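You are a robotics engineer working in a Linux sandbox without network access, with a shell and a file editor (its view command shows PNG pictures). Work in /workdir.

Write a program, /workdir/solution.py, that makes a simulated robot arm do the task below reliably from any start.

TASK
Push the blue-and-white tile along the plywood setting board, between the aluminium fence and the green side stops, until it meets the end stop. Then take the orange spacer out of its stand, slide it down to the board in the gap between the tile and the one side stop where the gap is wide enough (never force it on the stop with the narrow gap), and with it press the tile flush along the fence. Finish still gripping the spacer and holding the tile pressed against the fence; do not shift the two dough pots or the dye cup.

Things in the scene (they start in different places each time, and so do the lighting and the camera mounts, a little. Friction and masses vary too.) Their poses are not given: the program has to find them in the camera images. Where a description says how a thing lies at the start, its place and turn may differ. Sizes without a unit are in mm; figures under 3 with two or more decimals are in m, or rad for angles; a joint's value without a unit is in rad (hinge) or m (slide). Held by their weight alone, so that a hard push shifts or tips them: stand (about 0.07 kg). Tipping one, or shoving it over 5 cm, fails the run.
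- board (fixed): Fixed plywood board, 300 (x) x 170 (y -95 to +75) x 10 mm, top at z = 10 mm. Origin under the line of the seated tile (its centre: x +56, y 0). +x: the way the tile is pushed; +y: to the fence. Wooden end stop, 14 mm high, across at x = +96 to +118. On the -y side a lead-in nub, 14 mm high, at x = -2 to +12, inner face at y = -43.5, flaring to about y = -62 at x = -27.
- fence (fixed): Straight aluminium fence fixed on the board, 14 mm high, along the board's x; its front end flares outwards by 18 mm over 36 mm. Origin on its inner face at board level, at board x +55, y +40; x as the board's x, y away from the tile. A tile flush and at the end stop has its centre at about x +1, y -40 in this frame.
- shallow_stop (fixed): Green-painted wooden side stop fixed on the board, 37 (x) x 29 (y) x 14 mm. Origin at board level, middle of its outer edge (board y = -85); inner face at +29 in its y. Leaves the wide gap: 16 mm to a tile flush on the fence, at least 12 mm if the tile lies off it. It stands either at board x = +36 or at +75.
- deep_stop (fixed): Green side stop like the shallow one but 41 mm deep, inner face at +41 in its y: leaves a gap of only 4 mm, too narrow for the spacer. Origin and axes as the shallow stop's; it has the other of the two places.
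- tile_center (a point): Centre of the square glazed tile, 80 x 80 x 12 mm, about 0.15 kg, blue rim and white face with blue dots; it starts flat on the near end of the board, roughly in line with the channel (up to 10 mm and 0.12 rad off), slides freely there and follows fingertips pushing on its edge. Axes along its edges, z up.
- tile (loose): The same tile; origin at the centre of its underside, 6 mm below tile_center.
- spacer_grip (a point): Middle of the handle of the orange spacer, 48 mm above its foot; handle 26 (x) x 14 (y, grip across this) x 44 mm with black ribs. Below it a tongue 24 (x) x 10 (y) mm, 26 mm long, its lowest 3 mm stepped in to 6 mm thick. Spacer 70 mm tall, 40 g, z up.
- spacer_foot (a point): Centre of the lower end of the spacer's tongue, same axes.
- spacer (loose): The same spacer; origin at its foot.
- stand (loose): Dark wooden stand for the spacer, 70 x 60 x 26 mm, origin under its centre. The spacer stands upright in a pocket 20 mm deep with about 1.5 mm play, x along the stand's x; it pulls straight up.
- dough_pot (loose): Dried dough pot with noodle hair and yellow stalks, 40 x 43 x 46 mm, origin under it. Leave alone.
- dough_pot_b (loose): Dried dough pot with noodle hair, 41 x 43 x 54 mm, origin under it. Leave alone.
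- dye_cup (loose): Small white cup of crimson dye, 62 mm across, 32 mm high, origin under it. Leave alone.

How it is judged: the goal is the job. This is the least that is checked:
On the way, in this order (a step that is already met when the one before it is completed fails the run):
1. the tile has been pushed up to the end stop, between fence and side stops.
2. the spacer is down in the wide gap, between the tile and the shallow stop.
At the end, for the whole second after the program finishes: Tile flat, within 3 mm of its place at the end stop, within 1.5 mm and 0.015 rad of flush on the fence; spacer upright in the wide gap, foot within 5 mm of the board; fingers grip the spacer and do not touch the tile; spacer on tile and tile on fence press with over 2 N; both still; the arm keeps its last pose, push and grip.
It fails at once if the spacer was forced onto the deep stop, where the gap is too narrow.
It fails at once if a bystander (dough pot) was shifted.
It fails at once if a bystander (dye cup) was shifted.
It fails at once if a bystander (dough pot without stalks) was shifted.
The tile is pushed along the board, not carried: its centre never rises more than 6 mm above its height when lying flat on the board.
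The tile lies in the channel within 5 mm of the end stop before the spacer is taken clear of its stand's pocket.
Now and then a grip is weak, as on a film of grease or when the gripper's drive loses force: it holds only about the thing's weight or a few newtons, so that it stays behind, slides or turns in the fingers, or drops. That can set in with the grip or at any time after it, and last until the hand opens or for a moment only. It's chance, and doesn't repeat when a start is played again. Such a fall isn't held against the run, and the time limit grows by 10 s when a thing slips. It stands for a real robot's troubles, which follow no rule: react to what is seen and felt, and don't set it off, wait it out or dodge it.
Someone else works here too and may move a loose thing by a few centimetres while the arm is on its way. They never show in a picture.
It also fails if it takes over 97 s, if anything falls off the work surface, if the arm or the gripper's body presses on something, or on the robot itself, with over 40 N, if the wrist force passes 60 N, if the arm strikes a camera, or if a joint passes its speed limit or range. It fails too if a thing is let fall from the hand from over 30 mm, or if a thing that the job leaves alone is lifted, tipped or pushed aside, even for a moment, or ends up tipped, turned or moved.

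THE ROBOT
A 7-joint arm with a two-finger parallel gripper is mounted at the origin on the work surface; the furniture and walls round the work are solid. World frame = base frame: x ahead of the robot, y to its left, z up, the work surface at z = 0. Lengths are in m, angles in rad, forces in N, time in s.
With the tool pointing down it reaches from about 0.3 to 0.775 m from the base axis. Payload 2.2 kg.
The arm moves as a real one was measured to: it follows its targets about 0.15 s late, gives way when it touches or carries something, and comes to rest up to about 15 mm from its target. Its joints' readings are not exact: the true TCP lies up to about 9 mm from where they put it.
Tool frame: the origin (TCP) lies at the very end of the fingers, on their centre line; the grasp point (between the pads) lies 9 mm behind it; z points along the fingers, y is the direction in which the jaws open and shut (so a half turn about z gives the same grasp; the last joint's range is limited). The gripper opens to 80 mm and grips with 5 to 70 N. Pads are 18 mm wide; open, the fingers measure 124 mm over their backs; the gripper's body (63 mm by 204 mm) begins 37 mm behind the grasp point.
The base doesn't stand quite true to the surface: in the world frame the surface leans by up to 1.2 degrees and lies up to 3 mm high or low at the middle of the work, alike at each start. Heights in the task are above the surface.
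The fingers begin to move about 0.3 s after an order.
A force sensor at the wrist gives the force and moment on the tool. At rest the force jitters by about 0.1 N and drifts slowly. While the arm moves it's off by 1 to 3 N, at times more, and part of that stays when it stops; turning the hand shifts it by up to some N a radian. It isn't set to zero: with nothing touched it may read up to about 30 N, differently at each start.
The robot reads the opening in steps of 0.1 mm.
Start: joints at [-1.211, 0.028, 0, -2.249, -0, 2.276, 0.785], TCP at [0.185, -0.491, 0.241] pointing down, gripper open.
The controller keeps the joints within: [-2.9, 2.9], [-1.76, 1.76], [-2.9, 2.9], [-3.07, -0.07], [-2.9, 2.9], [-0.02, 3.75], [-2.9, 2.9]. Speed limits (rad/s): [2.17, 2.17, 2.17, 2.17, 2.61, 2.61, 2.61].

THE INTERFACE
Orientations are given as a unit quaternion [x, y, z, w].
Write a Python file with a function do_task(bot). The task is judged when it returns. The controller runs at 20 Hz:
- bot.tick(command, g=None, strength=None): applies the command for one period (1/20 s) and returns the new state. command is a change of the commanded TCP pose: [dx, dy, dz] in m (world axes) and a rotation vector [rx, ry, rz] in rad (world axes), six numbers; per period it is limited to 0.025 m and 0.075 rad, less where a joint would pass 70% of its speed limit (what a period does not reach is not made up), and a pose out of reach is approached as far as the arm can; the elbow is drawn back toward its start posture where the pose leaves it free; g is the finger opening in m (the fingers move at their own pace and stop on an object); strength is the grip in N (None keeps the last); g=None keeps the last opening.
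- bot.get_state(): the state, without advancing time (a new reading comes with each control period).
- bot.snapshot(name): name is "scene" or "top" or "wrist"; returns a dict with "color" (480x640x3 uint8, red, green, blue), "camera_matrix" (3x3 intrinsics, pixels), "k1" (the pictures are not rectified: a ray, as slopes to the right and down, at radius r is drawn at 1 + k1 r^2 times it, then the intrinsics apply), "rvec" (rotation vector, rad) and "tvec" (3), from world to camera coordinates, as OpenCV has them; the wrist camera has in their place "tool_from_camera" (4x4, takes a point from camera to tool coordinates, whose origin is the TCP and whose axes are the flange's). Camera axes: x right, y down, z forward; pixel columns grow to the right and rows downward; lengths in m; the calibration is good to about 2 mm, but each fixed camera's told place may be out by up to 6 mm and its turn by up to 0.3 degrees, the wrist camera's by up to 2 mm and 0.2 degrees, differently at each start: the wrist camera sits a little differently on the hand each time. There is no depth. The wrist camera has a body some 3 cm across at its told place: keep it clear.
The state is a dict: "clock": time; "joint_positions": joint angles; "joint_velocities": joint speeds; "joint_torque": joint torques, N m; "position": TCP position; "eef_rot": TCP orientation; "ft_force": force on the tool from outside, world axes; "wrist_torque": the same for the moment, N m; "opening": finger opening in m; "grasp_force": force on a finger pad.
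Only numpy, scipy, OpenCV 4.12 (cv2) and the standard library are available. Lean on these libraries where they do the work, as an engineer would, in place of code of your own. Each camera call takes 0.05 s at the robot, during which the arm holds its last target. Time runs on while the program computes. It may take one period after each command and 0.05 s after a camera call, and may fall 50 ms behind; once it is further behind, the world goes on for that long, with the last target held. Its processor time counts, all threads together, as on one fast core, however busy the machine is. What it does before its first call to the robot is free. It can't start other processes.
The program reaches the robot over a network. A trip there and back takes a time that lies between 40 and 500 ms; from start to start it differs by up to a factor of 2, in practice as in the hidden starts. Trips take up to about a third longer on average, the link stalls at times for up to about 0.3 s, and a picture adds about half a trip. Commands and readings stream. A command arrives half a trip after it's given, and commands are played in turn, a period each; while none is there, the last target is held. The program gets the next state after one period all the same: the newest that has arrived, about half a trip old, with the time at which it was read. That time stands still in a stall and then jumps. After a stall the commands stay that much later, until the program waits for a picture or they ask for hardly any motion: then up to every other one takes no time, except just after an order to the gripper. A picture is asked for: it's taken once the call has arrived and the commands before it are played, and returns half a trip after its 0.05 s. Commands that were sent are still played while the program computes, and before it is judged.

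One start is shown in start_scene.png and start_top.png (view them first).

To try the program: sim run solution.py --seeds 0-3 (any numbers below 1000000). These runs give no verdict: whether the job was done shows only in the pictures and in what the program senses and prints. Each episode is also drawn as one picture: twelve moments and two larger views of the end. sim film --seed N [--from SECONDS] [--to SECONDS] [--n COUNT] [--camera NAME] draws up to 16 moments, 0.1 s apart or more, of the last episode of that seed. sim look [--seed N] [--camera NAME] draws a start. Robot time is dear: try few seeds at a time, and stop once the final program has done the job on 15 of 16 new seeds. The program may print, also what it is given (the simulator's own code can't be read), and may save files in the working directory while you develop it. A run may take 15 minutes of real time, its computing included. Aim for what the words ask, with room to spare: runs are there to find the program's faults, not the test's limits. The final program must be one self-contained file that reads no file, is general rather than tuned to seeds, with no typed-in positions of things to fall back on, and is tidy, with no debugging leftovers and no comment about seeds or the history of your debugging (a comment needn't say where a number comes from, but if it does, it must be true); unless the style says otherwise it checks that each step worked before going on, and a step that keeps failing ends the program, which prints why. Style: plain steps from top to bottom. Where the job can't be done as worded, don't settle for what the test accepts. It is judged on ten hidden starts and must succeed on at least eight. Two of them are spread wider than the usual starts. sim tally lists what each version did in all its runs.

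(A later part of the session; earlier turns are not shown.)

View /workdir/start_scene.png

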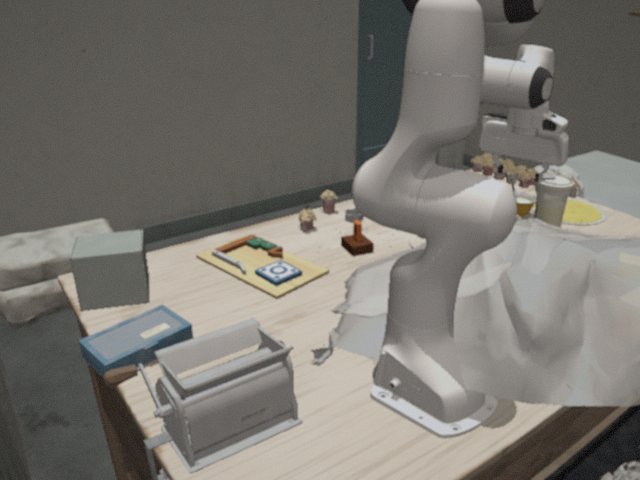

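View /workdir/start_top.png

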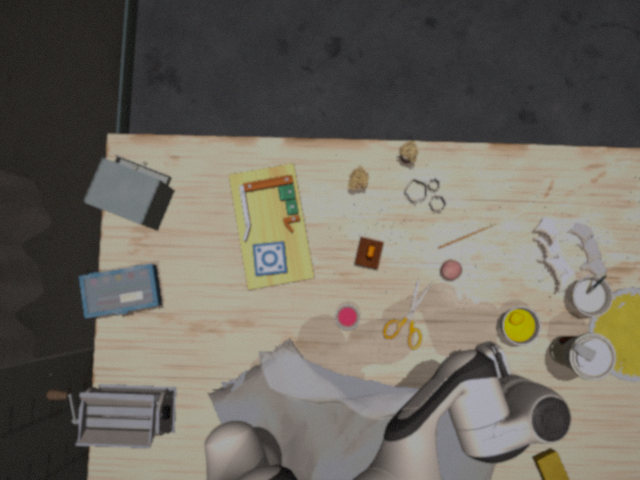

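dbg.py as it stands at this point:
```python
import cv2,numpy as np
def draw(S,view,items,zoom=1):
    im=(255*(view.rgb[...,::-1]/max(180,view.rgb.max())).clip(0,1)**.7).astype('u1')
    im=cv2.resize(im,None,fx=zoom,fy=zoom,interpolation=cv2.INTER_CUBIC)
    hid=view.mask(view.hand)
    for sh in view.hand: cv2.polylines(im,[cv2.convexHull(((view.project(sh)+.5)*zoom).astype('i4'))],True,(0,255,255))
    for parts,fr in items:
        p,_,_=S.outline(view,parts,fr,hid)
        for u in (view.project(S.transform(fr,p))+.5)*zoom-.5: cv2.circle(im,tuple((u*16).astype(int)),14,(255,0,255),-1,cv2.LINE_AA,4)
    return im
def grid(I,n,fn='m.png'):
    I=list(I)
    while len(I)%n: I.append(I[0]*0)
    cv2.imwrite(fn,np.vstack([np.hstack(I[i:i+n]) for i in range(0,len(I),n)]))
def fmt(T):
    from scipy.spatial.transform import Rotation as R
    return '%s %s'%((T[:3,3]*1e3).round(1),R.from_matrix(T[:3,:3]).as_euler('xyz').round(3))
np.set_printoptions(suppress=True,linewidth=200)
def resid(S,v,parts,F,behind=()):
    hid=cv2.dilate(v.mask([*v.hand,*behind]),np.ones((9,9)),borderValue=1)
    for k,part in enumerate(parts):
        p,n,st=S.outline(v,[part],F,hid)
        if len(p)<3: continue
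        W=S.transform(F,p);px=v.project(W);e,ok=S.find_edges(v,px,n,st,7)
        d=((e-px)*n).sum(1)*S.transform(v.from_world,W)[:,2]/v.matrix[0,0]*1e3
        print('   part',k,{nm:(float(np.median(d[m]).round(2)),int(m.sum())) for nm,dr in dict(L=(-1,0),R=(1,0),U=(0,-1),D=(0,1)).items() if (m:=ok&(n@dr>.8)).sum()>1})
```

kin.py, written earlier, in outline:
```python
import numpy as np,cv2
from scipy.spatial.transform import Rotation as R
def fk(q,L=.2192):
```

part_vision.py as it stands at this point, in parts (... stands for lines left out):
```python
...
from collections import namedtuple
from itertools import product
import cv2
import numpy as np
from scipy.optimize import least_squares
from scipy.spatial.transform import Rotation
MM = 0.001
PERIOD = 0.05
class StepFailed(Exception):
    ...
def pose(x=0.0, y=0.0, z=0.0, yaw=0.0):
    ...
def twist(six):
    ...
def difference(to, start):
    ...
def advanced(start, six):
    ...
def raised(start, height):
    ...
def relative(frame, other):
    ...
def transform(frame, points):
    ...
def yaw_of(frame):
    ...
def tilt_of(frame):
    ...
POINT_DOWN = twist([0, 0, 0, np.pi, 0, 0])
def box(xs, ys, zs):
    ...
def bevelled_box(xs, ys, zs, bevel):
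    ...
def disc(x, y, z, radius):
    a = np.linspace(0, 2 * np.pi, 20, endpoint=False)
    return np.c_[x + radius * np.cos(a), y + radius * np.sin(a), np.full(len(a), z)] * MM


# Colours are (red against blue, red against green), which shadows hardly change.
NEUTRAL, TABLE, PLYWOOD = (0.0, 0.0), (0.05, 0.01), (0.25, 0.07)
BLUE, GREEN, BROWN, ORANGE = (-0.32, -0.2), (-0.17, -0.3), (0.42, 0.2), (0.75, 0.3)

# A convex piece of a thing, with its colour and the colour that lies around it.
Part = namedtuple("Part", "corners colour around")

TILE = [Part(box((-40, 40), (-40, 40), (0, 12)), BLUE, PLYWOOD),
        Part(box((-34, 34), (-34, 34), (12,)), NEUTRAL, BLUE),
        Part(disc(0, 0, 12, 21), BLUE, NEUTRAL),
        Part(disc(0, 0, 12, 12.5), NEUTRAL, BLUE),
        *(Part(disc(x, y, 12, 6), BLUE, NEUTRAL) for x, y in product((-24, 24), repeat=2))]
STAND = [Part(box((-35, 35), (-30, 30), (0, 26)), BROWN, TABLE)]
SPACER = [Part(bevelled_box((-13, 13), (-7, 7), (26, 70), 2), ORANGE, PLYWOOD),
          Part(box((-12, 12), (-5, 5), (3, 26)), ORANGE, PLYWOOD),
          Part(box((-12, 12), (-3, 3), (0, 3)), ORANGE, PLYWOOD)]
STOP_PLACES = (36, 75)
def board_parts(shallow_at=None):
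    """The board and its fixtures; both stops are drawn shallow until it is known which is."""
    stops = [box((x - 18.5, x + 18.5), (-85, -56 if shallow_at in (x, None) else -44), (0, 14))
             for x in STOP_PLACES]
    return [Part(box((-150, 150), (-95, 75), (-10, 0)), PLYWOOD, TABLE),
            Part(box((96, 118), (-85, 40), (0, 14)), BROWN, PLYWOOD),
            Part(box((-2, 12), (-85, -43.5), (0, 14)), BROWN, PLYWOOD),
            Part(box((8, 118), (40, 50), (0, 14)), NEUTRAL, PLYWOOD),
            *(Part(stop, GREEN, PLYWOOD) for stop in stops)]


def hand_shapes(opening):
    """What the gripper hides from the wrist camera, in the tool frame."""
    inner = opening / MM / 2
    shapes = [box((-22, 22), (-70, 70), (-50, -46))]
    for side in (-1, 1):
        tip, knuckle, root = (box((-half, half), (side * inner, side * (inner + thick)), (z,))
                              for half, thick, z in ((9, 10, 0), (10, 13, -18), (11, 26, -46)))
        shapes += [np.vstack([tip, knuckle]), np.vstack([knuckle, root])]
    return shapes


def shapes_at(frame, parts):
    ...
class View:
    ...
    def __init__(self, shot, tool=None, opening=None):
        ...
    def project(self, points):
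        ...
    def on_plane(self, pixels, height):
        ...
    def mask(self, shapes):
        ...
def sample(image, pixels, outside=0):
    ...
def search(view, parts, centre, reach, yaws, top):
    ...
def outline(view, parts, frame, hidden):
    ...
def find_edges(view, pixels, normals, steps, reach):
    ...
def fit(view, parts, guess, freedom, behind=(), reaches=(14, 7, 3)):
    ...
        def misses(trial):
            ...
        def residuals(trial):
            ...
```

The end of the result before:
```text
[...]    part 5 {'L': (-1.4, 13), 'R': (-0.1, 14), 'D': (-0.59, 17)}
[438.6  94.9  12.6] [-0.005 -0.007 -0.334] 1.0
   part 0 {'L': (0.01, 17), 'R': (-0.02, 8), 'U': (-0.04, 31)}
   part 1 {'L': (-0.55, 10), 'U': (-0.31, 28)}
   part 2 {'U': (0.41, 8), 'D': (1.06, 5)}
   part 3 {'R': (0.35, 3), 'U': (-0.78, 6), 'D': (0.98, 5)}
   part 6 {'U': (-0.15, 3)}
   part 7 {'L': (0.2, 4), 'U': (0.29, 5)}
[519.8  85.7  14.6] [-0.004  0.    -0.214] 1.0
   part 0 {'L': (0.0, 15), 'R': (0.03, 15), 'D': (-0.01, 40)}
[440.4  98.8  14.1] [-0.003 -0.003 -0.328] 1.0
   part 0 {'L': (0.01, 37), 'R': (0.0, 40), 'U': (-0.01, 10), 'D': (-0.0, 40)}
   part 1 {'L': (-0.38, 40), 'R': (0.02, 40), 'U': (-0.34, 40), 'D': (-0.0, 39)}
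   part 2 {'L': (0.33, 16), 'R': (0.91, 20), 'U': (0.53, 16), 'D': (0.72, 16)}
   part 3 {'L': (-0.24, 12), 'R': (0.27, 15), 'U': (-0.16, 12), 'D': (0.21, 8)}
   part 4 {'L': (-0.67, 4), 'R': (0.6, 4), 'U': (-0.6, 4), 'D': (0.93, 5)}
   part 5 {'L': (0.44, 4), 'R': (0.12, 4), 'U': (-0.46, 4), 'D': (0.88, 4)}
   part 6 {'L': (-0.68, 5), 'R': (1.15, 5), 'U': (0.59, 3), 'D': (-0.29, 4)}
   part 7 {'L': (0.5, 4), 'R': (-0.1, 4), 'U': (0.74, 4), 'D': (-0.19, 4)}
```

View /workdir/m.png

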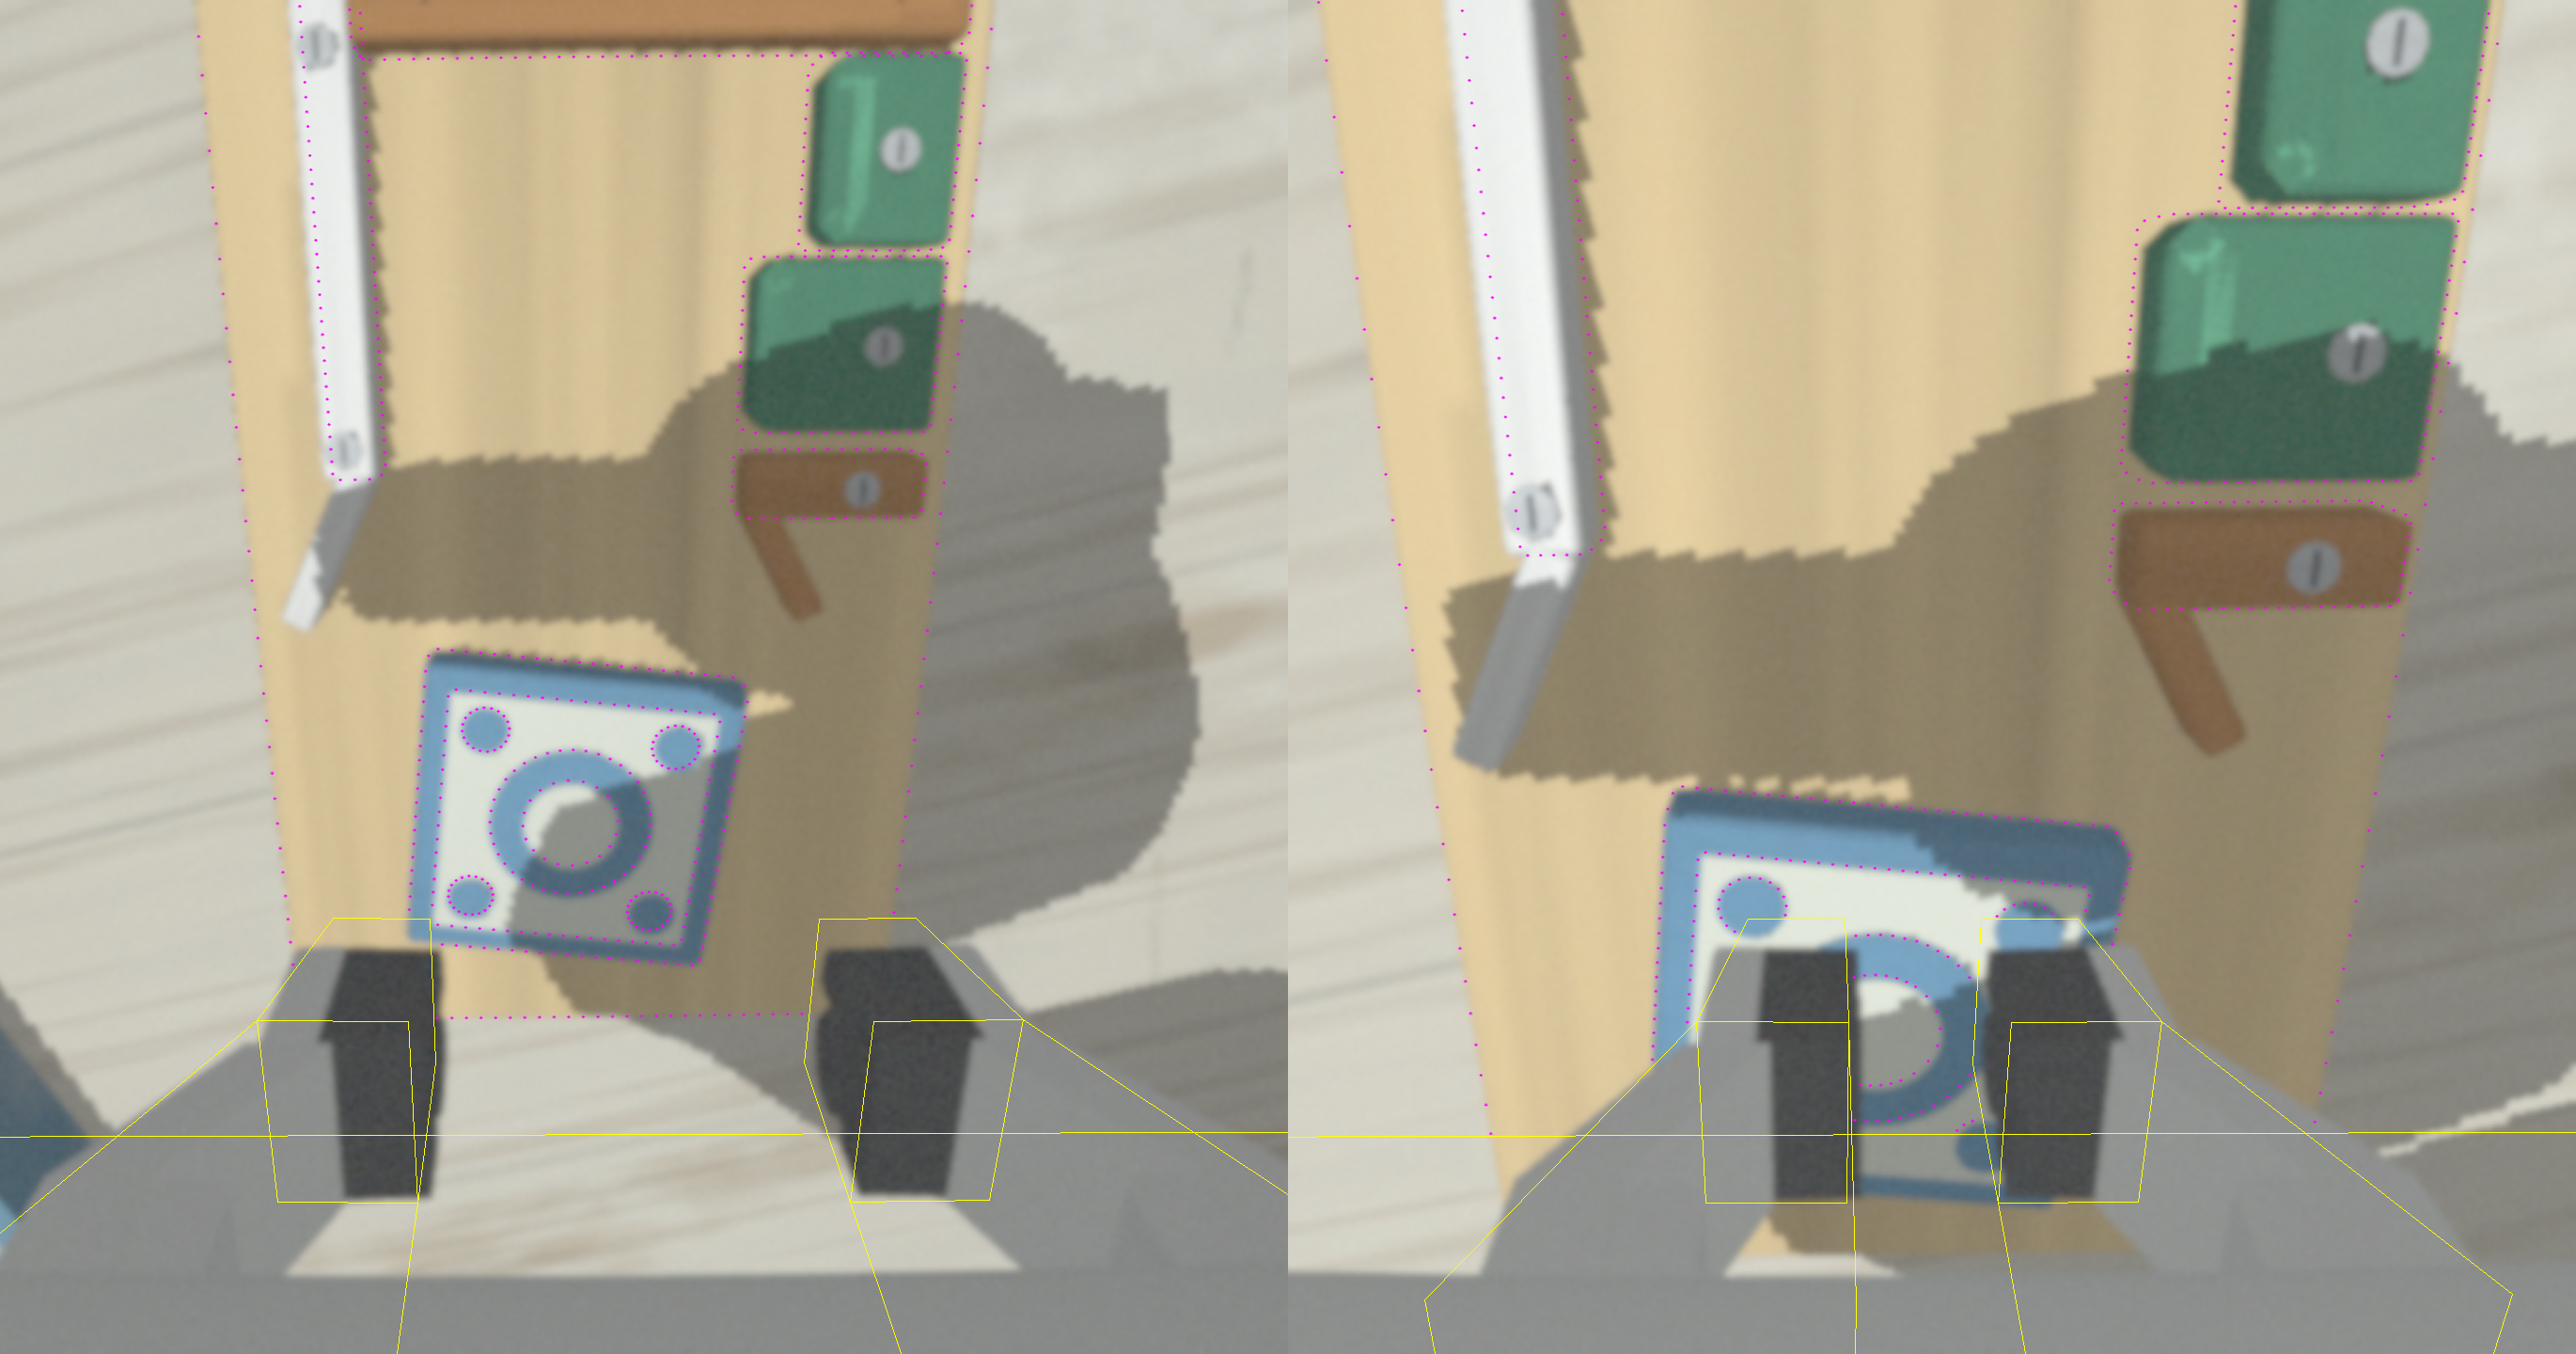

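```bash
cd /workdir; python3 - <<'E'
s=open('part_vision.py').read()
s=s.replace("box((-22, 22), (-70, 70), (-50, -46))","box((-32, 32), (-50, 50), (-64, -61))")
s=s.replace("box((-34, 34), (-34, 34), (12,))","box((-33.7, 33.7), (-33.7, 33.7), (12.5,))").replace("disc(0, 0, 12, 21)","disc(0, 0, 13, 21.4)").replace("disc(0, 0, 12, 12.5)","disc(0, 0, 13.5, 12.4)")
s=s.replace("disc(x, y, 12, 6), BLUE, NEUTRAL) for x, y in product((-24, 24)","disc(x, y, 13, 6), BLUE, NEUTRAL) for x, y in product((-24, 24)")
s=s.replace("-56 if shallow_at in (x, None) else -44","-57 if shallow_at in (x, None) else -45").replace("box((96, 118)","box((97, 118)").replace("(-85, -43.5)","(-85, -44.4)").replace("(40, 50), (0, 14)","(41, 52), (0, 14)")
open('part_vision.py','w').write(s)
E
cat > part_arm.py <<'E'


# ---------------------------------------------------------------- moving

# The arm's links as modified Denavit-Hartenberg rows: a, d, alpha in quarter turns.
LINKS = [(0, 0.333, 0), (0, 0, -1), (0, 0.316, 1), (0.0825, 0, 1),
         (-0.0825, 0.384, -1), (0, 0, 1), (0.088, 0, 1)]
FRICTION_LEAD = np.array([6, 11, 3, 5, 12, 20, 19]) * 1e-3   # rad a target must lead its joint
ELBOW_PULL = 0.03                                            # of the elbow's swing, per period
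EVERY_AXIS = np.eye(3)


def jacobian(joints, tcp):
    frame, columns = np.eye(4), []
    for (a, d, alpha), angle in zip(LINKS, joints):
        frame = frame @ twist([a, 0, 0, alpha * np.pi / 2, 0, 0]) @ pose(z=d, yaw=angle)
        columns.append(np.r_[np.cross(frame[:3, 2], tcp - frame[:3, 3]), frame[:3, 2]])
    return np.array(columns).T


class Arm:
    """Makes the tool follow a goal pose in spite of joint friction and network delay."""

    def __init__(self, bot):
        self.bot = bot
        self.state = bot.get_state()
        self.yaw_error = 0.0            # of the hand's reported turn
        self.goal = self.command = self.tool
        self.time = self.state["clock"]
        self.history = [(self.time, self.goal)]
        self.lag = 0.45                 # from giving a goal to reading it; learned while moving
        self.trim = np.zeros(6)
        self.sliding = np.zeros(7)      # the way each joint last moved, -1 to 1
        self.forces = [self.state["ft_force"]]
        self.tare()

    @property
    def tool(self):
        turn = Rotation.from_quat(self.state["eef_rot"]).as_rotvec()
        return twist(np.r_[self.state["position"], turn]) @ pose(yaw=self.yaw_error)

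    @property
    def force(self):
        return np.mean(self.forces[-2:], axis=0) - self.force_zero

    def tare(self):
        self.force_zero = np.mean(self.forces[-4:], axis=0)

    def look(self, camera="wrist"):
        shot = self.bot.snapshot(camera)
        self.state = self.bot.get_state()
        return View(shot, self.tool, self.state["opening"])

    def step(self, goal=None, free=EVERY_AXIS, **gripper):
        """One period towards the goal. Errors are worked off only along the free axes."""
        goal = self.goal if goal is None else goal
        tool, joints = self.tool, self.state["joint_positions"]
        jac = jacobian(joints, tool[:3, 3])
        inverse = np.linalg.pinv(jac)
        turning = inverse @ difference(goal, self.goal)
        turning -= ELBOW_PULL * joints[2] * (np.eye(7) - inverse @ jac)[2]
        self.sliding = np.clip(self.sliding + turning / 0.003, -1, 1)
        command = advanced(goal, jac @ (FRICTION_LEAD * self.sliding) + self.trim)

        clock = self.state["clock"]
        self.time = max(self.time + PERIOD, clock)
        self.history = self.history[-60:] + [(self.time, goal)]
        self.state = self.bot.tick(difference(command, self.command), **gripper)
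        self.goal, self.command = goal, command
        if self.state["clock"] > clock:
            self.forces = self.forces[-8:] + [self.state["ft_force"]]
            self.work_off_error(free)

    def work_off_error(self, free):
        times = [time for time, _ in self.history]
        then = self.state["clock"] - self.lag
        i = int(np.clip(np.searchsorted(times, then), 1, len(times) - 1))
        (t0, before), (t1, after) = self.history[i - 1:i + 1]
        motion = difference(after, before)
        expected = advanced(before, motion * np.clip((then - t0) / (t1 - t0), 0, 1))
        error = difference(expected, self.tool)
        velocity = motion[:3] / (t1 - t0)
        speed = np.linalg.norm(velocity)
        if speed > 0.15:
            self.lag += 0.1 * error[:3] @ velocity / speed ** 2
        gain = 0.6 * PERIOD / max(self.lag, 0.3) / (1 + (speed / 0.05) ** 2)
        self.trim += gain * np.r_[free @ error[:3], 0.3 * error[3:]]
        self.trim = np.r_[np.clip(self.trim[:3], -0.03, 0.03), np.clip(self.trim[3:], -0.02, 0.02)]

    def wait(self, seconds, free=EVERY_AXIS):
        for _ in range(round(seconds / PERIOD)):
            self.step(free=free)

    def move(self, goal, speed=0.25, stop=lambda: False):
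        """A smooth straight move at this mean speed. Returns False if stop() cut it short."""
        start = self.goal
        way = difference(goal, start)
        distance, angle = np.linalg.norm(way[:3]), np.linalg.norm(way[3:])
        seconds = max(distance / speed, np.sqrt(distance / 0.1), angle / 0.6, 0.3)
        for t in np.linspace(0, 1, int(seconds / PERIOD) + 1)[1:]:
            self.step(advanced(start, way * t * t * (3 - 2 * t)))
            if stop():
                self.halt()
                return False
        return True

    def creep(self, way, speed, stop):
        """A slow, even move. Returns True if stop() ended it."""
        count = int(np.linalg.norm(way) / speed / PERIOD) + 1
        across = EVERY_AXIS - np.outer(way, way) / (way @ way)
        for i in range(count + round(self.lag / PERIOD)):
            self.step(pose(*way / count * (i < count)) @ self.goal, across)
            if stop():
                self.halt()
                return True
        return False

    def halt(self):
        """Take back the part of a move that the tool has not made yet."""
        self.goal = self.goal.copy()
        self.goal[:3, 3] = self.tool[:3, 3]
        self.history = [(self.time, self.goal)]

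    def settle(self, tolerance=3 * MM, patience=1.0):
        """Wait until the tool is at rest near its goal."""
        self.wait(self.lag)
        for _ in range(round(patience / PERIOD)):
            tcp = self.tool[:3, 3]
            velocity = jacobian(self.state["joint_positions"], tcp) @ self.state["joint_velocities"]
            if (np.linalg.norm(self.goal[:3, 3] - tcp) < tolerance
                    and np.linalg.norm(velocity[:3]) < 6 * MM):
                return
            self.step()
E
cat > part_task.py <<'E'


# ---------------------------------------------------------------- the scene

class Scene:
    """Where the things were last seen."""

    def __init__(self, view):
        workspace = pose(0.53, -0.08)
        self.shallow_at = None
        self.board, _ = search(view, board_parts(), raised(workspace, 10 * MM), 0.42,
                               np.arange(-1.2, 1.21, 0.08), 7 * MM)
        self.board, match = fit(view, board_parts(), self.board, (10, 10, 0, 0, 0, 0.1),
                                reaches=(5, 3))
        if match < 0.5:
            raise StepFailed("the board is not in the top picture")
        self.stand, match = search(view, STAND + SPACER, workspace, 0.42,
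                                   np.arange(-1.5, 1.51, 0.2), 26 * MM)
        if match < 0.6:
            raise StepFailed("the stand with the spacer is not in the top picture")
        self.stand, _ = fit(view, STAND, self.stand, (10, 10, 0, 0, 0, 0.2), reaches=(5, 3))
        self.tile, _ = search(view, TILE, self.board, 0.14, np.arange(-0.6, 0.61, 0.1), 12 * MM)
        self.spacer = raised(self.stand, 6 * MM)

    def see_board(self, view, behind=(), reaches=(14, 7, 3)):
        board, match = fit(view, board_parts(self.shallow_at), self.board,
                           (5, 5, 5, 0.005, 0.005, 0.03),
                           [*behind, *shapes_at(self.tile, TILE[:1])], reaches)
        if match < 0.4:
            raise StepFailed("the board is not where it was")
        self.tile = board @ relative(self.board, self.tile)
        self.board = board

    def see_tile(self, view, behind=()):
        x, y, yaw = self.tile_place()
        guess, _ = search(view, TILE, self.board @ pose(x, y), 60 * MM,
                          np.arange(-0.7, 0.71, 0.1), 12 * MM)
        self.tile, match = fit(view, TILE, guess, (5, 5, 0.3, 0, 0, 0.1), behind, (10, 5, 3))
        if match < 0.5:
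            raise StepFailed("the tile is not in the wrist picture")

    def see_stops(self, view):
        """The deep stop is the one that is green where the other leaves the board bare."""
        probes = [box(x + np.arange(-10, 11, 2), (-52, -50.5, -49), (7,)) for x in STOP_PLACES]
        red = sample(view.colour, view.project(transform(self.board, probes)))[..., 1].mean(1)
        if abs(red[0] - red[1]) < 0.1:
            raise StepFailed("the two side stops look alike")
        self.shallow_at = STOP_PLACES[red.argmax()]

    def see_stand(self, view):
        guess, _ = search(view, STAND + SPACER, self.stand, 70 * MM,
                          np.arange(-0.6, 0.61, 0.15), 26 * MM)
        self.stand, match = fit(view, STAND, guess, (10, 10, 5, 0.01, 0.01, 0.2),
                                shapes_at(raised(guess, 6 * MM), SPACER), (20, 10, 5, 3))
        self.spacer, match = fit(view, SPACER[:1], raised(self.stand, 6 * MM),
                                 (0.3, 0.3, 0.1, 0.01, 0.01, 0.03), reaches=(8, 4, 3))

    def tile_place(self):
        """The tile's x, y and turn on the board."""
        tile = relative(self.board, self.tile)
        return tile[0, 3], tile[1, 3], yaw_of(tile)

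    def tile_is_seated(self):
        x, y, _ = self.tile_place()
        return abs(x - SEAT_X) < 2 * MM and abs(y) < 6 * MM


# ---------------------------------------------------------------- the steps

SEAT_X = 56 * MM
PUSHING = pose(-49 * MM, 0, 5 * MM) @ POINT_DOWN     # the tool, from the tile
GRIPPING = pose(z=35 * MM) @ POINT_DOWN              # the tool, from the spacer


def survey_board(arm, scene):
    from_top = yaw_of(scene.board)
    arm.move(scene.board @ pose(-25 * MM, 0, 170 * MM) @ POINT_DOWN)
    arm.settle(10 * MM)
    view = arm.look()
    scene.see_board(view, reaches=(28, 14, 7, 3))
    scene.see_stops(view)
    scene.see_board(view)
    scene.see_tile(view)
    arm.yaw_error = yaw_of(scene.board) - from_top
    correction = arm.tool @ np.linalg.inv(view.tool)
    scene.board, scene.tile = correction @ scene.board, correction @ scene.tile


def push_tile(arm, scene):
    arm.step(g=30 * MM, strength=40)
    arm.move(scene.tile @ pose(-10 * MM, 0, 35 * MM) @ PUSHING)
    arm.settle()
    view = arm.look()
    scene.see_board(view)
    scene.see_tile(view)
    arm.tare()
    bumped = lambda: np.linalg.norm(arm.force) > 6
    arm.move(scene.tile @ pose(-10 * MM) @ PUSHING, 0.03, bumped)
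    arm.settle(1.5 * MM)
    for place, speed in ((scene.tile, 0.02), (scene.board @ pose(-40 * MM, -1.5 * MM), 0.025),
                         (scene.board @ pose(SEAT_X - 6 * MM, 4 * MM), 0.04)):
        print(arm.move(place @ PUSHING, speed, bumped))
    print(arm.creep(scene.board[:3, 0] * 20 * MM, 0.01, lambda: arm.force @ scene.board[:3, 0] < -5))
    print("fingers at", relative(scene.board, arm.tool)[:3, 3] / MM)
    arm.move(arm.goal @ pose(-10 * MM))
    arm.move(scene.board @ pose(20 * MM, 0, 110 * MM) @ POINT_DOWN)
    arm.settle(10 * MM)
    view = arm.look()
    scene.tile = scene.board @ pose(SEAT_X)
    scene.see_board(view)
    scene.see_tile(view)
    print("tile", scene.tile_place())


def see_held(view, guess):
    hand, view.hand = view.hand, []
    spacer, match = fit(view, SPACER, guess, (3, 2, 3, 0.01, 0.05, 0.01))
    view.hand = hand
    return spacer


def take_spacer(arm, scene):
    arm.step(g=44 * MM)
    arm.move(raised(scene.spacer @ pose(-15 * MM) @ GRIPPING, 85 * MM))
    arm.settle(10 * MM)
    scene.see_stand(arm.look())
    upright = lambda: pose(*transform(scene.spacer, (0, 0, 44 * MM)), yaw_of(scene.spacer)) @ pose(z=-44 * MM)
    arm.move(raised(upright() @ GRIPPING, 45 * MM))
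    arm.settle()
    scene.see_stand(arm.look())
    arm.tare()
    arm.move(upright() @ GRIPPING, 0.04, lambda: np.linalg.norm(arm.force) > 5)
    arm.settle(1 * MM, 1.5)
    arm.step(g=0, strength=60)
    arm.wait(1.3)
    held = relative(arm.tool, scene.spacer)
    view = arm.look()
    held = relative(view.tool, see_held(view, view.tool @ np.linalg.inv(GRIPPING)))
    arm.move(raised(arm.goal, 30 * MM), 0.03)
    arm.move(raised(arm.goal, 35 * MM))
    view = arm.look()
    return relative(view.tool, see_held(view, view.tool @ held))


def insert_spacer(arm, scene, held):
    def above(height):
        y = (scene.tile_place()[1] - 40 * MM - 56 * MM) / 2
        return scene.board @ pose(scene.shallow_at * MM, y, height) @ np.linalg.inv(held)

    def look():
        view = arm.look()
        scene.spacer = see_held(view, view.tool @ held)
        scene.see_board(view, shapes_at(scene.spacer, SPACER))
        scene.see_tile(view, shapes_at(scene.spacer, SPACER))
        print("tile", np.round(scene.tile_place(), 4), "spacer", difference(relative(scene.board, scene.spacer), pose()).round(4), arm.force.round(1))
        return relative(view.tool, scene.spacer)

    arm.move(above(60 * MM))
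    arm.move(above(25 * MM))
    arm.settle()
    held = look()
    arm.move(above(20 * MM))
    arm.settle(1 * MM, 2)
    held = look()
    arm.tare()
    arm.creep(-scene.board[:3, 2] * 30 * MM, 0.012, lambda: arm.force[2] > 3)
    arm.wait(0.5, 0 * EVERY_AXIS)
    held = look()
    axes = scene.board[:3, :3]
    for _ in range(100):
        force = arm.force @ axes
        arm.trim[:3] += axes @ np.clip([0, 8 + force[1], force[2] - 1], -8, 8) * 0.035 * MM
        arm.step(free=np.outer(axes[:, 0], axes[:, 0]))
    held = look()


def do_task(bot):
    cv2.setNumThreads(1)
    arm = Arm(bot)
    try:
        scene = Scene(arm.look("top"))
        survey_board(arm, scene)
        push_tile(arm, scene)
        held = take_spacer(arm, scene)
        insert_spacer(arm, scene, held)
    except StepFailed as reason:
        print("Stopped:", reason)
E
cat > part_dev.py <<'E'


import pickle as _pk, time as _tm, traceback as _tb
np.set_printoptions(suppress=True,linewidth=200,legacy='1.25')
_L={'log':[],'pics':[],'fits':[]}; _A={}
def _fmt(T): return '%s %s'%((T[:3,3]*1e3).round(1),Rotation.from_matrix(T[:3,:3]).as_euler('xyz').round(3))
_step,_look,_fit,_do=Arm.step,Arm.look,fit,do_task
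def _s(self,*a,**k):
    _step(self,*a,**k); _A['a']=self
    _L['log'].append(dict(self.state,goal=self.goal,tool=self.tool,cmd=self.command,trim=self.trim.copy(),lag=self.lag,f=self.force,t=self.time))
def _l(self,camera='wrist'):
    shot=self.bot.snapshot(camera); self.state=self.bot.get_state(); _A['a']=self
    _L['pics'].append((shot,self.tool,self.state['opening'],self.state['clock']))
    v=View(shot,self.tool,self.state['opening']); v.n=len(_L['pics'])-1; return v
def fit(view,parts,guess,*a,**k):
    F,m=_fit(view,parts,guess,*a,**k)
    nm={BLUE:'tile',PLYWOOD:'board',BROWN:'stand',ORANGE:'spacer'}[parts[0].colour]
    _L['fits'].append((view.n,nm,[tuple(p) for p in parts],F,m,guess,a,k)); return F,m
Arm.step,Arm.look=_s,_l
def do_task(bot):
    try: _do(bot)
    except Exception: print(_tb.format_exc())
    finally:
        n='r%d'%(int(_tm.time()*100)%10**7); _pk.dump(_L,open('/workdir/d/%s.pkl'%n,'wb')); print('LOG',n,'lag',round(_A['a'].lag,2),'yawerr',round(_A['a'].yaw_error,3))
E
cat > mk.sh <<'E'
cat part_vision.py part_arm.py part_task.py > solution.py; cat solution.py part_dev.py > dev.py
E
cat > show.py <<'E'
import sys,pickle,solution as S
from solution import *
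from dbg import *
from kin import plot
L=pickle.load(open(f'd/{sys.argv[1]}.pkl','rb'));I=[]
sel=eval(sys.argv[2]) if len(sys.argv)>2 else range(1,len(L['pics']))
for n,(sh,tool,op,c) in enumerate(L['pics']):
    v=View(sh,tool,op);it={}
    for k,nm,parts,F,m,*_ in L['fits']:
        if k==n:
            it[nm]=([Part(*p) for p in parts],F);print(n,round(c,1),nm,fmt(F),round(m,2),'| in tool '+fmt(relative(tool@POINT_DOWN,F)) if nm=='spacer' else '')
    im=draw(S,v,it.values());cv2.putText(im,f'{n} t={c:.1f}',(5,20),0,.7,(0,0,255),2)
    if n in sel: I.append(im)
grid(I,3)
g=lambda k:np.array([s[k] for s in L['log']]);t=g('clock');G=g('goal')[:,:3,3]
E=np.array([g('tool')[:,k,3]-np.interp(t-g('lag'),g('t'),G[:,k]) for k in range(3)]).T*1e3
RE=np.array([difference(a,b)[3:] for a,b in zip(g('tool'),g('goal'))])
plot([('err',E.clip(-8,8)),('rot err',RE.clip(-.05,.05)),('z',np.c_[g('tool')[:,2,3],G[:,2]].clip(0,.13)),('trim',g('trim')[:,:3]*1e3),('f',g('f')),('grip',np.c_[g('opening')*1e3,g('grasp_force')]),('lag',np.c_[g('lag'),g('t')-t])],t,'m2.png')
E
sh mk.sh; sim run dev.py --seeds 1 | tee out.txt; python3 show.py $(grep -o 'LOG r[0-9]*' out.txt | cut -c5-)
```

View /workdir/m.png

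View /workdir/m2.png

```text
seed 1: ran (18.42 s, 0.85 s of it while the program computed)
  peaks (forces smoothed over 0.04 s; joint_speed as a share of its limit): {'wrist_N': 13.84, 'joint_speed': 0.28}
  printed:
    True
    False
    False
    True
    fingers at [-136.73766335   -8.90276801    0.76228124]
    Stopped: the tile is not in the wrist picture
    LOG r1518025 lag 0.49 yawerr 0.025
seed 1 drawn, picture: /workdir/pics/film_3_1.png
1 run
0 0.3 board [547.2 120.9  10. ] [0.    0.    0.224] 0.93 
0 0.3 stand [ 505.  -206.8    0. ] [0.    0.    0.666] 1.0 
1 5.7 board [557.4 114.6  11.7] [-0.007  0.004  0.249] 0.93 
1 5.7 board [557.4 114.7  11.6] [-0.009  0.004  0.249] 0.96 
1 5.7 tile [477.9  88.2  11.6] [-0.009  0.005  0.308] 1.0 
2 9.1 board [559.  116.4  14.7] [-0.007  0.001  0.226] 1.0 
2 9.1 tile [479.4  91.9  14.3] [-0.007  0.001  0.286] 0.96 
3 16.9 board [559.9 114.9  13.3] [-0.007  0.     0.225] 0.81 
3 16.9 tile [623.7  82.3  13.6] [-0.007  0.     0.222] 0.15
```

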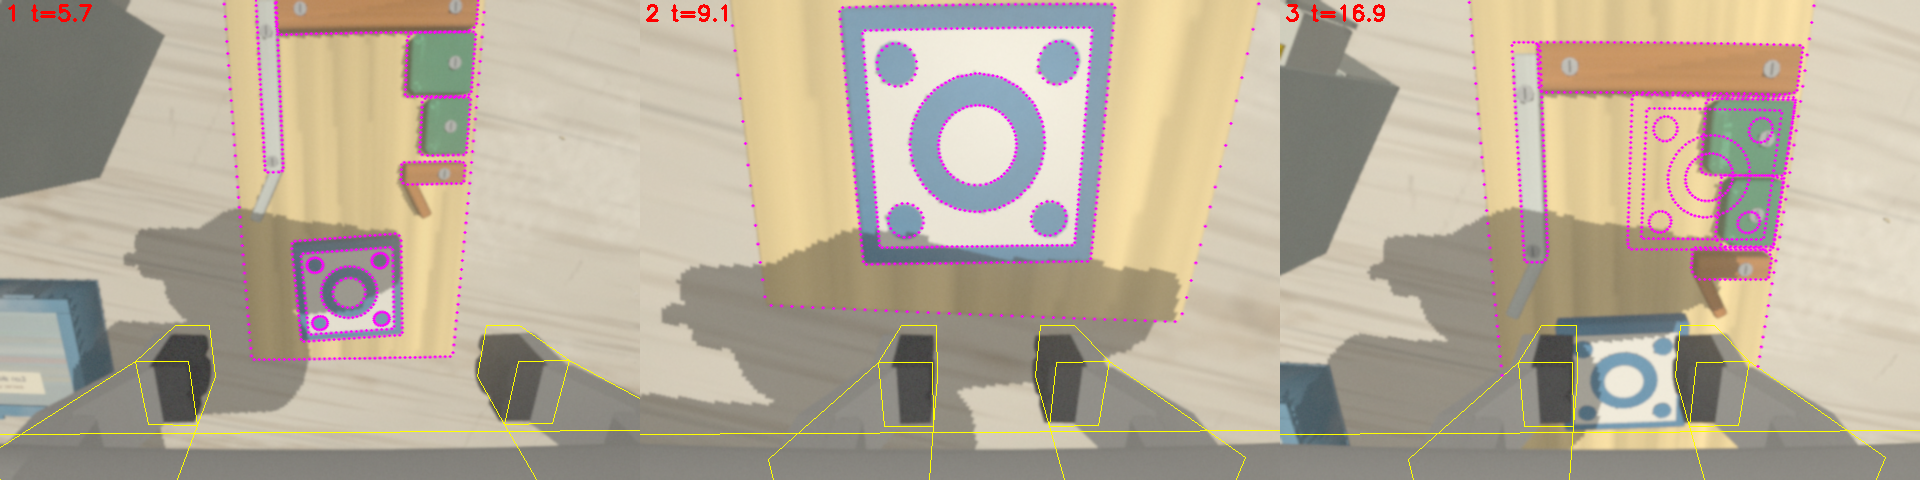

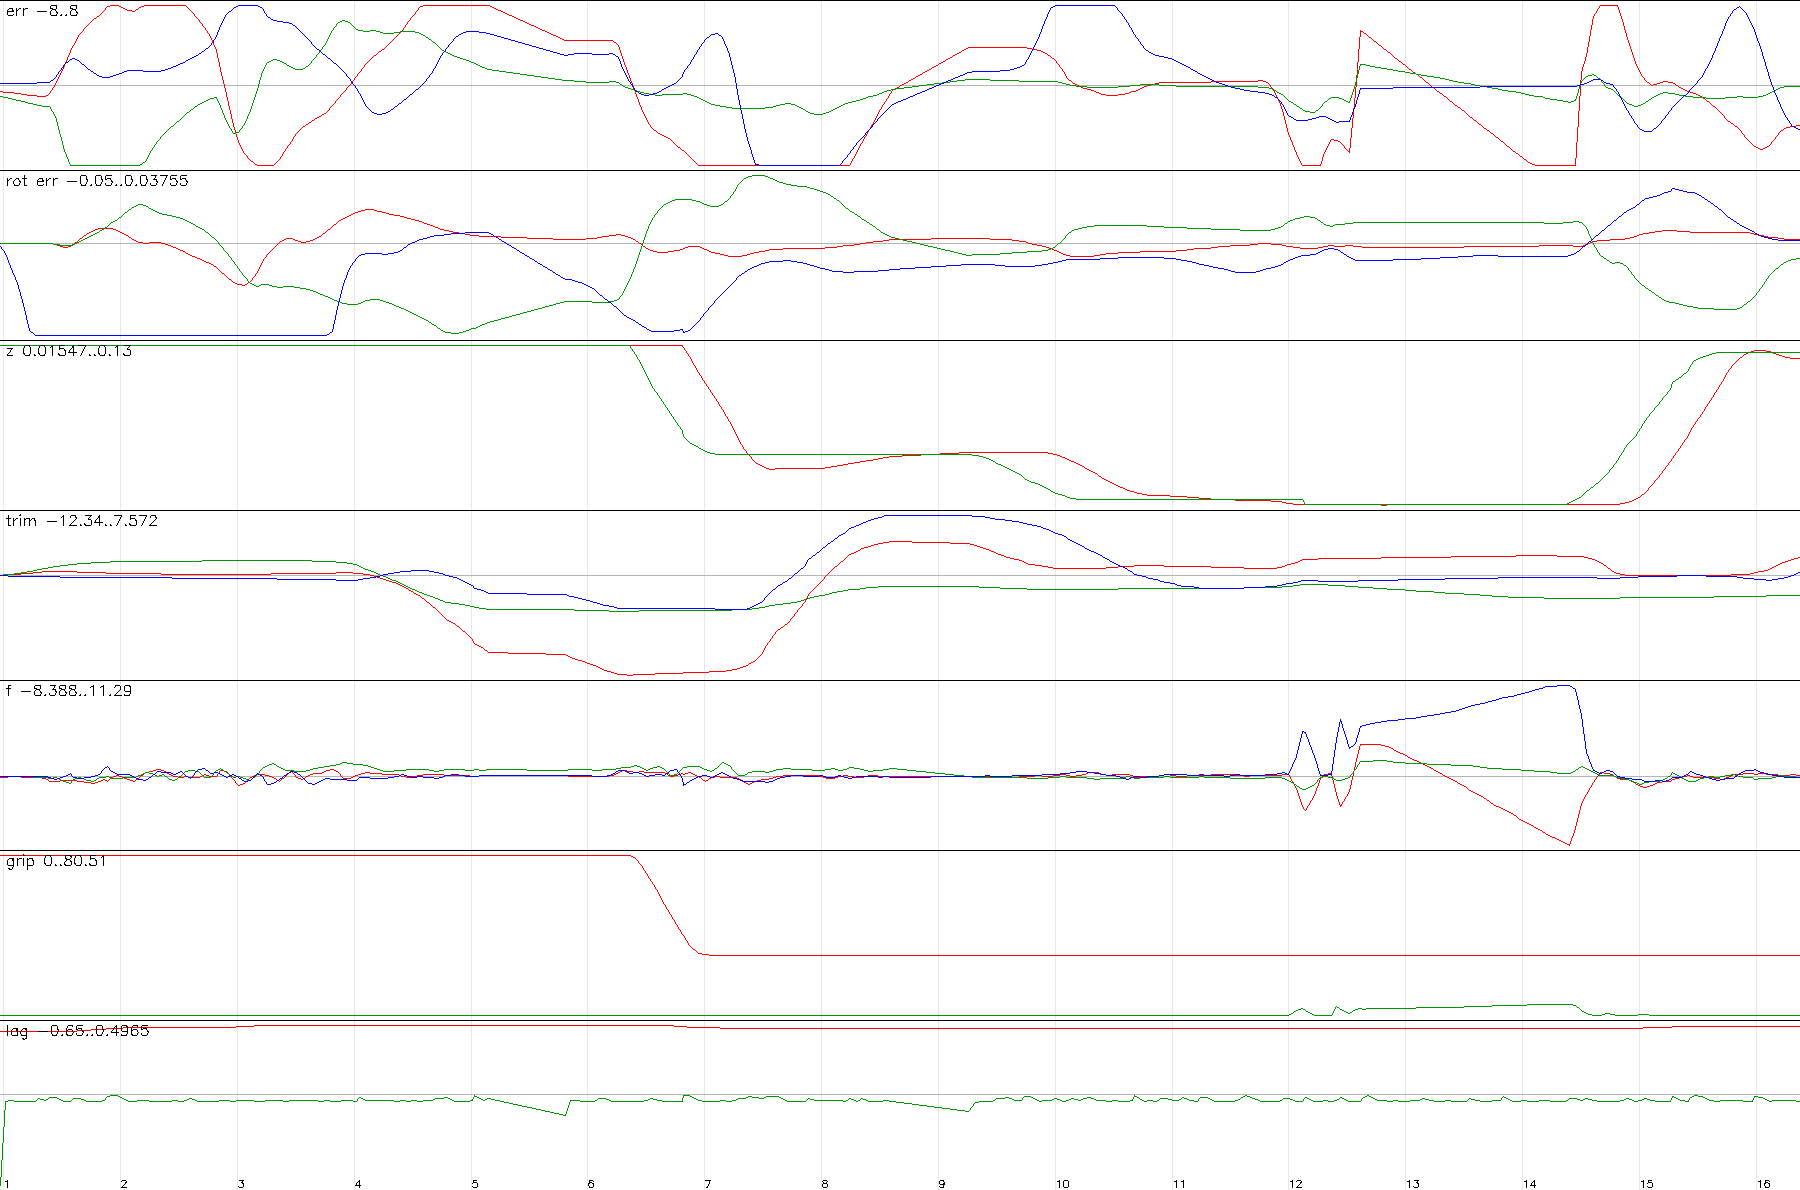

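```bash
cd /workdir; cat >> kin.py <<'E'
INERT=[(4.97,(0.003875,0.002081,-0.04762),(0.70337,0.70661,0.009117)),(0.647,(-0.003141,-0.02872,0.003495),(0.007962,0.02811,0.025995)),(3.2286,(0.027518,0.039252,-0.066502),(0.037242,0.036155,0.01083)),(3.588,(-0.05317,0.104419,0.027454),(0.025853,0.019552,0.028323)),(1.226,(-0.011953,0.041065,-0.038437),(0.035549,0.029474,0.008627)),(1.6666,(0.060149,-0.014117,-0.010517),(0.001964,0.004354,0.005433)),(1.55,(0.003,0,0.102),(0.017,0.015,0.007))]
def dyn(q):
    T=np.eye(4);A=[];O=[];M=np.zeros((7,7));G=np.zeros(7)
    for i,((a,d,al),t) in enumerate(zip(DH,q)):
        ca,sa,c,s=np.cos(al),np.sin(al),np.cos(t),np.sin(t)
        T=T@np.array([[c,-s,0,a],[s*ca,c*ca,-sa,-d*sa],[s*sa,c*sa,ca,d*ca],[0,0,0,1]]);A.append(T[:3,2]);O.append(T[:3,3])
        m,cm,I=INERT[i];Rm=T[:3,:3];p=Rm@cm+T[:3,3];Jw=np.array(A).T;Jv=np.cross(A,p-np.array(O)).T
        M[:i+1,:i+1]+=m*Jv.T@Jv+Jw.T@Rm@np.diag(I)@Rm.T@Jw;G[:i+1]+=m*9.81*Jv[2]
    return M+.1*np.eye(7),G
Q0=np.array([-1.211, 0.028, 0, -2.249, -0, 2.276, 0.785])
def ik(q,P,k=.03):
    for it in range(2):
        T,J=fk(q);e=np.r_[P[:3,3]-T[:3,3],R.from_matrix(P[:3,:3]@T[:3,:3].T).as_rotvec()]
        Pi=np.linalg.pinv(J);q=q+Pi@e-(k*(np.eye(7)-Pi@J)[2]*q[2] if it==0 else 0)
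    return q
def load(fn):
    import pickle
    L=pickle.load(open(fn,'rb'));log=L[0] if isinstance(L,tuple) else L['log']
    g=lambda k:np.array([s[k] for s in log])
    if 'cp' in log[0]:
        C=np.tile(np.eye(4),(len(log),1,1));C[:,:3,3]=g('cp');C[:,:3,:3]=R.from_quat(g('cr')).as_matrix()
    else: C=g('cmd')
    T0=fk(Q0)[0];C[:,:3,3]+=T0[:3,3]-log[0]['position'];C[:,:3,:3]=C[:,:3,:3]@R.from_quat(log[0]['eef_rot']).as_matrix().T@T0[:3,:3]
    return g,C
E
cat > t6.py <<'E'
from kin import *
np.set_printoptions(suppress=True,linewidth=200,precision=3)
g,C=load('d/p1.pkl');t=g('clock');Q=g('joint_positions');V=g('joint_velocities')
q=Q0;T=[]
for c in C: q=ik(q,c,.036);T.append(q)
T=np.array(T);G=np.array([dyn(q)[1] for q in Q]);tau=g('joint_torque')-G
d=6;E=T[:-d]-Q[d:];m=t[d:]>14
plot([(f'q{j+1}',np.c_[E[m,j]*100,V[d:,j][m]*15,tau[d:,j][m]].clip(-4,4)) for j in range(7)],t[d:][m],H=180)
E
python3 t6.py
```

View /workdir/m.png

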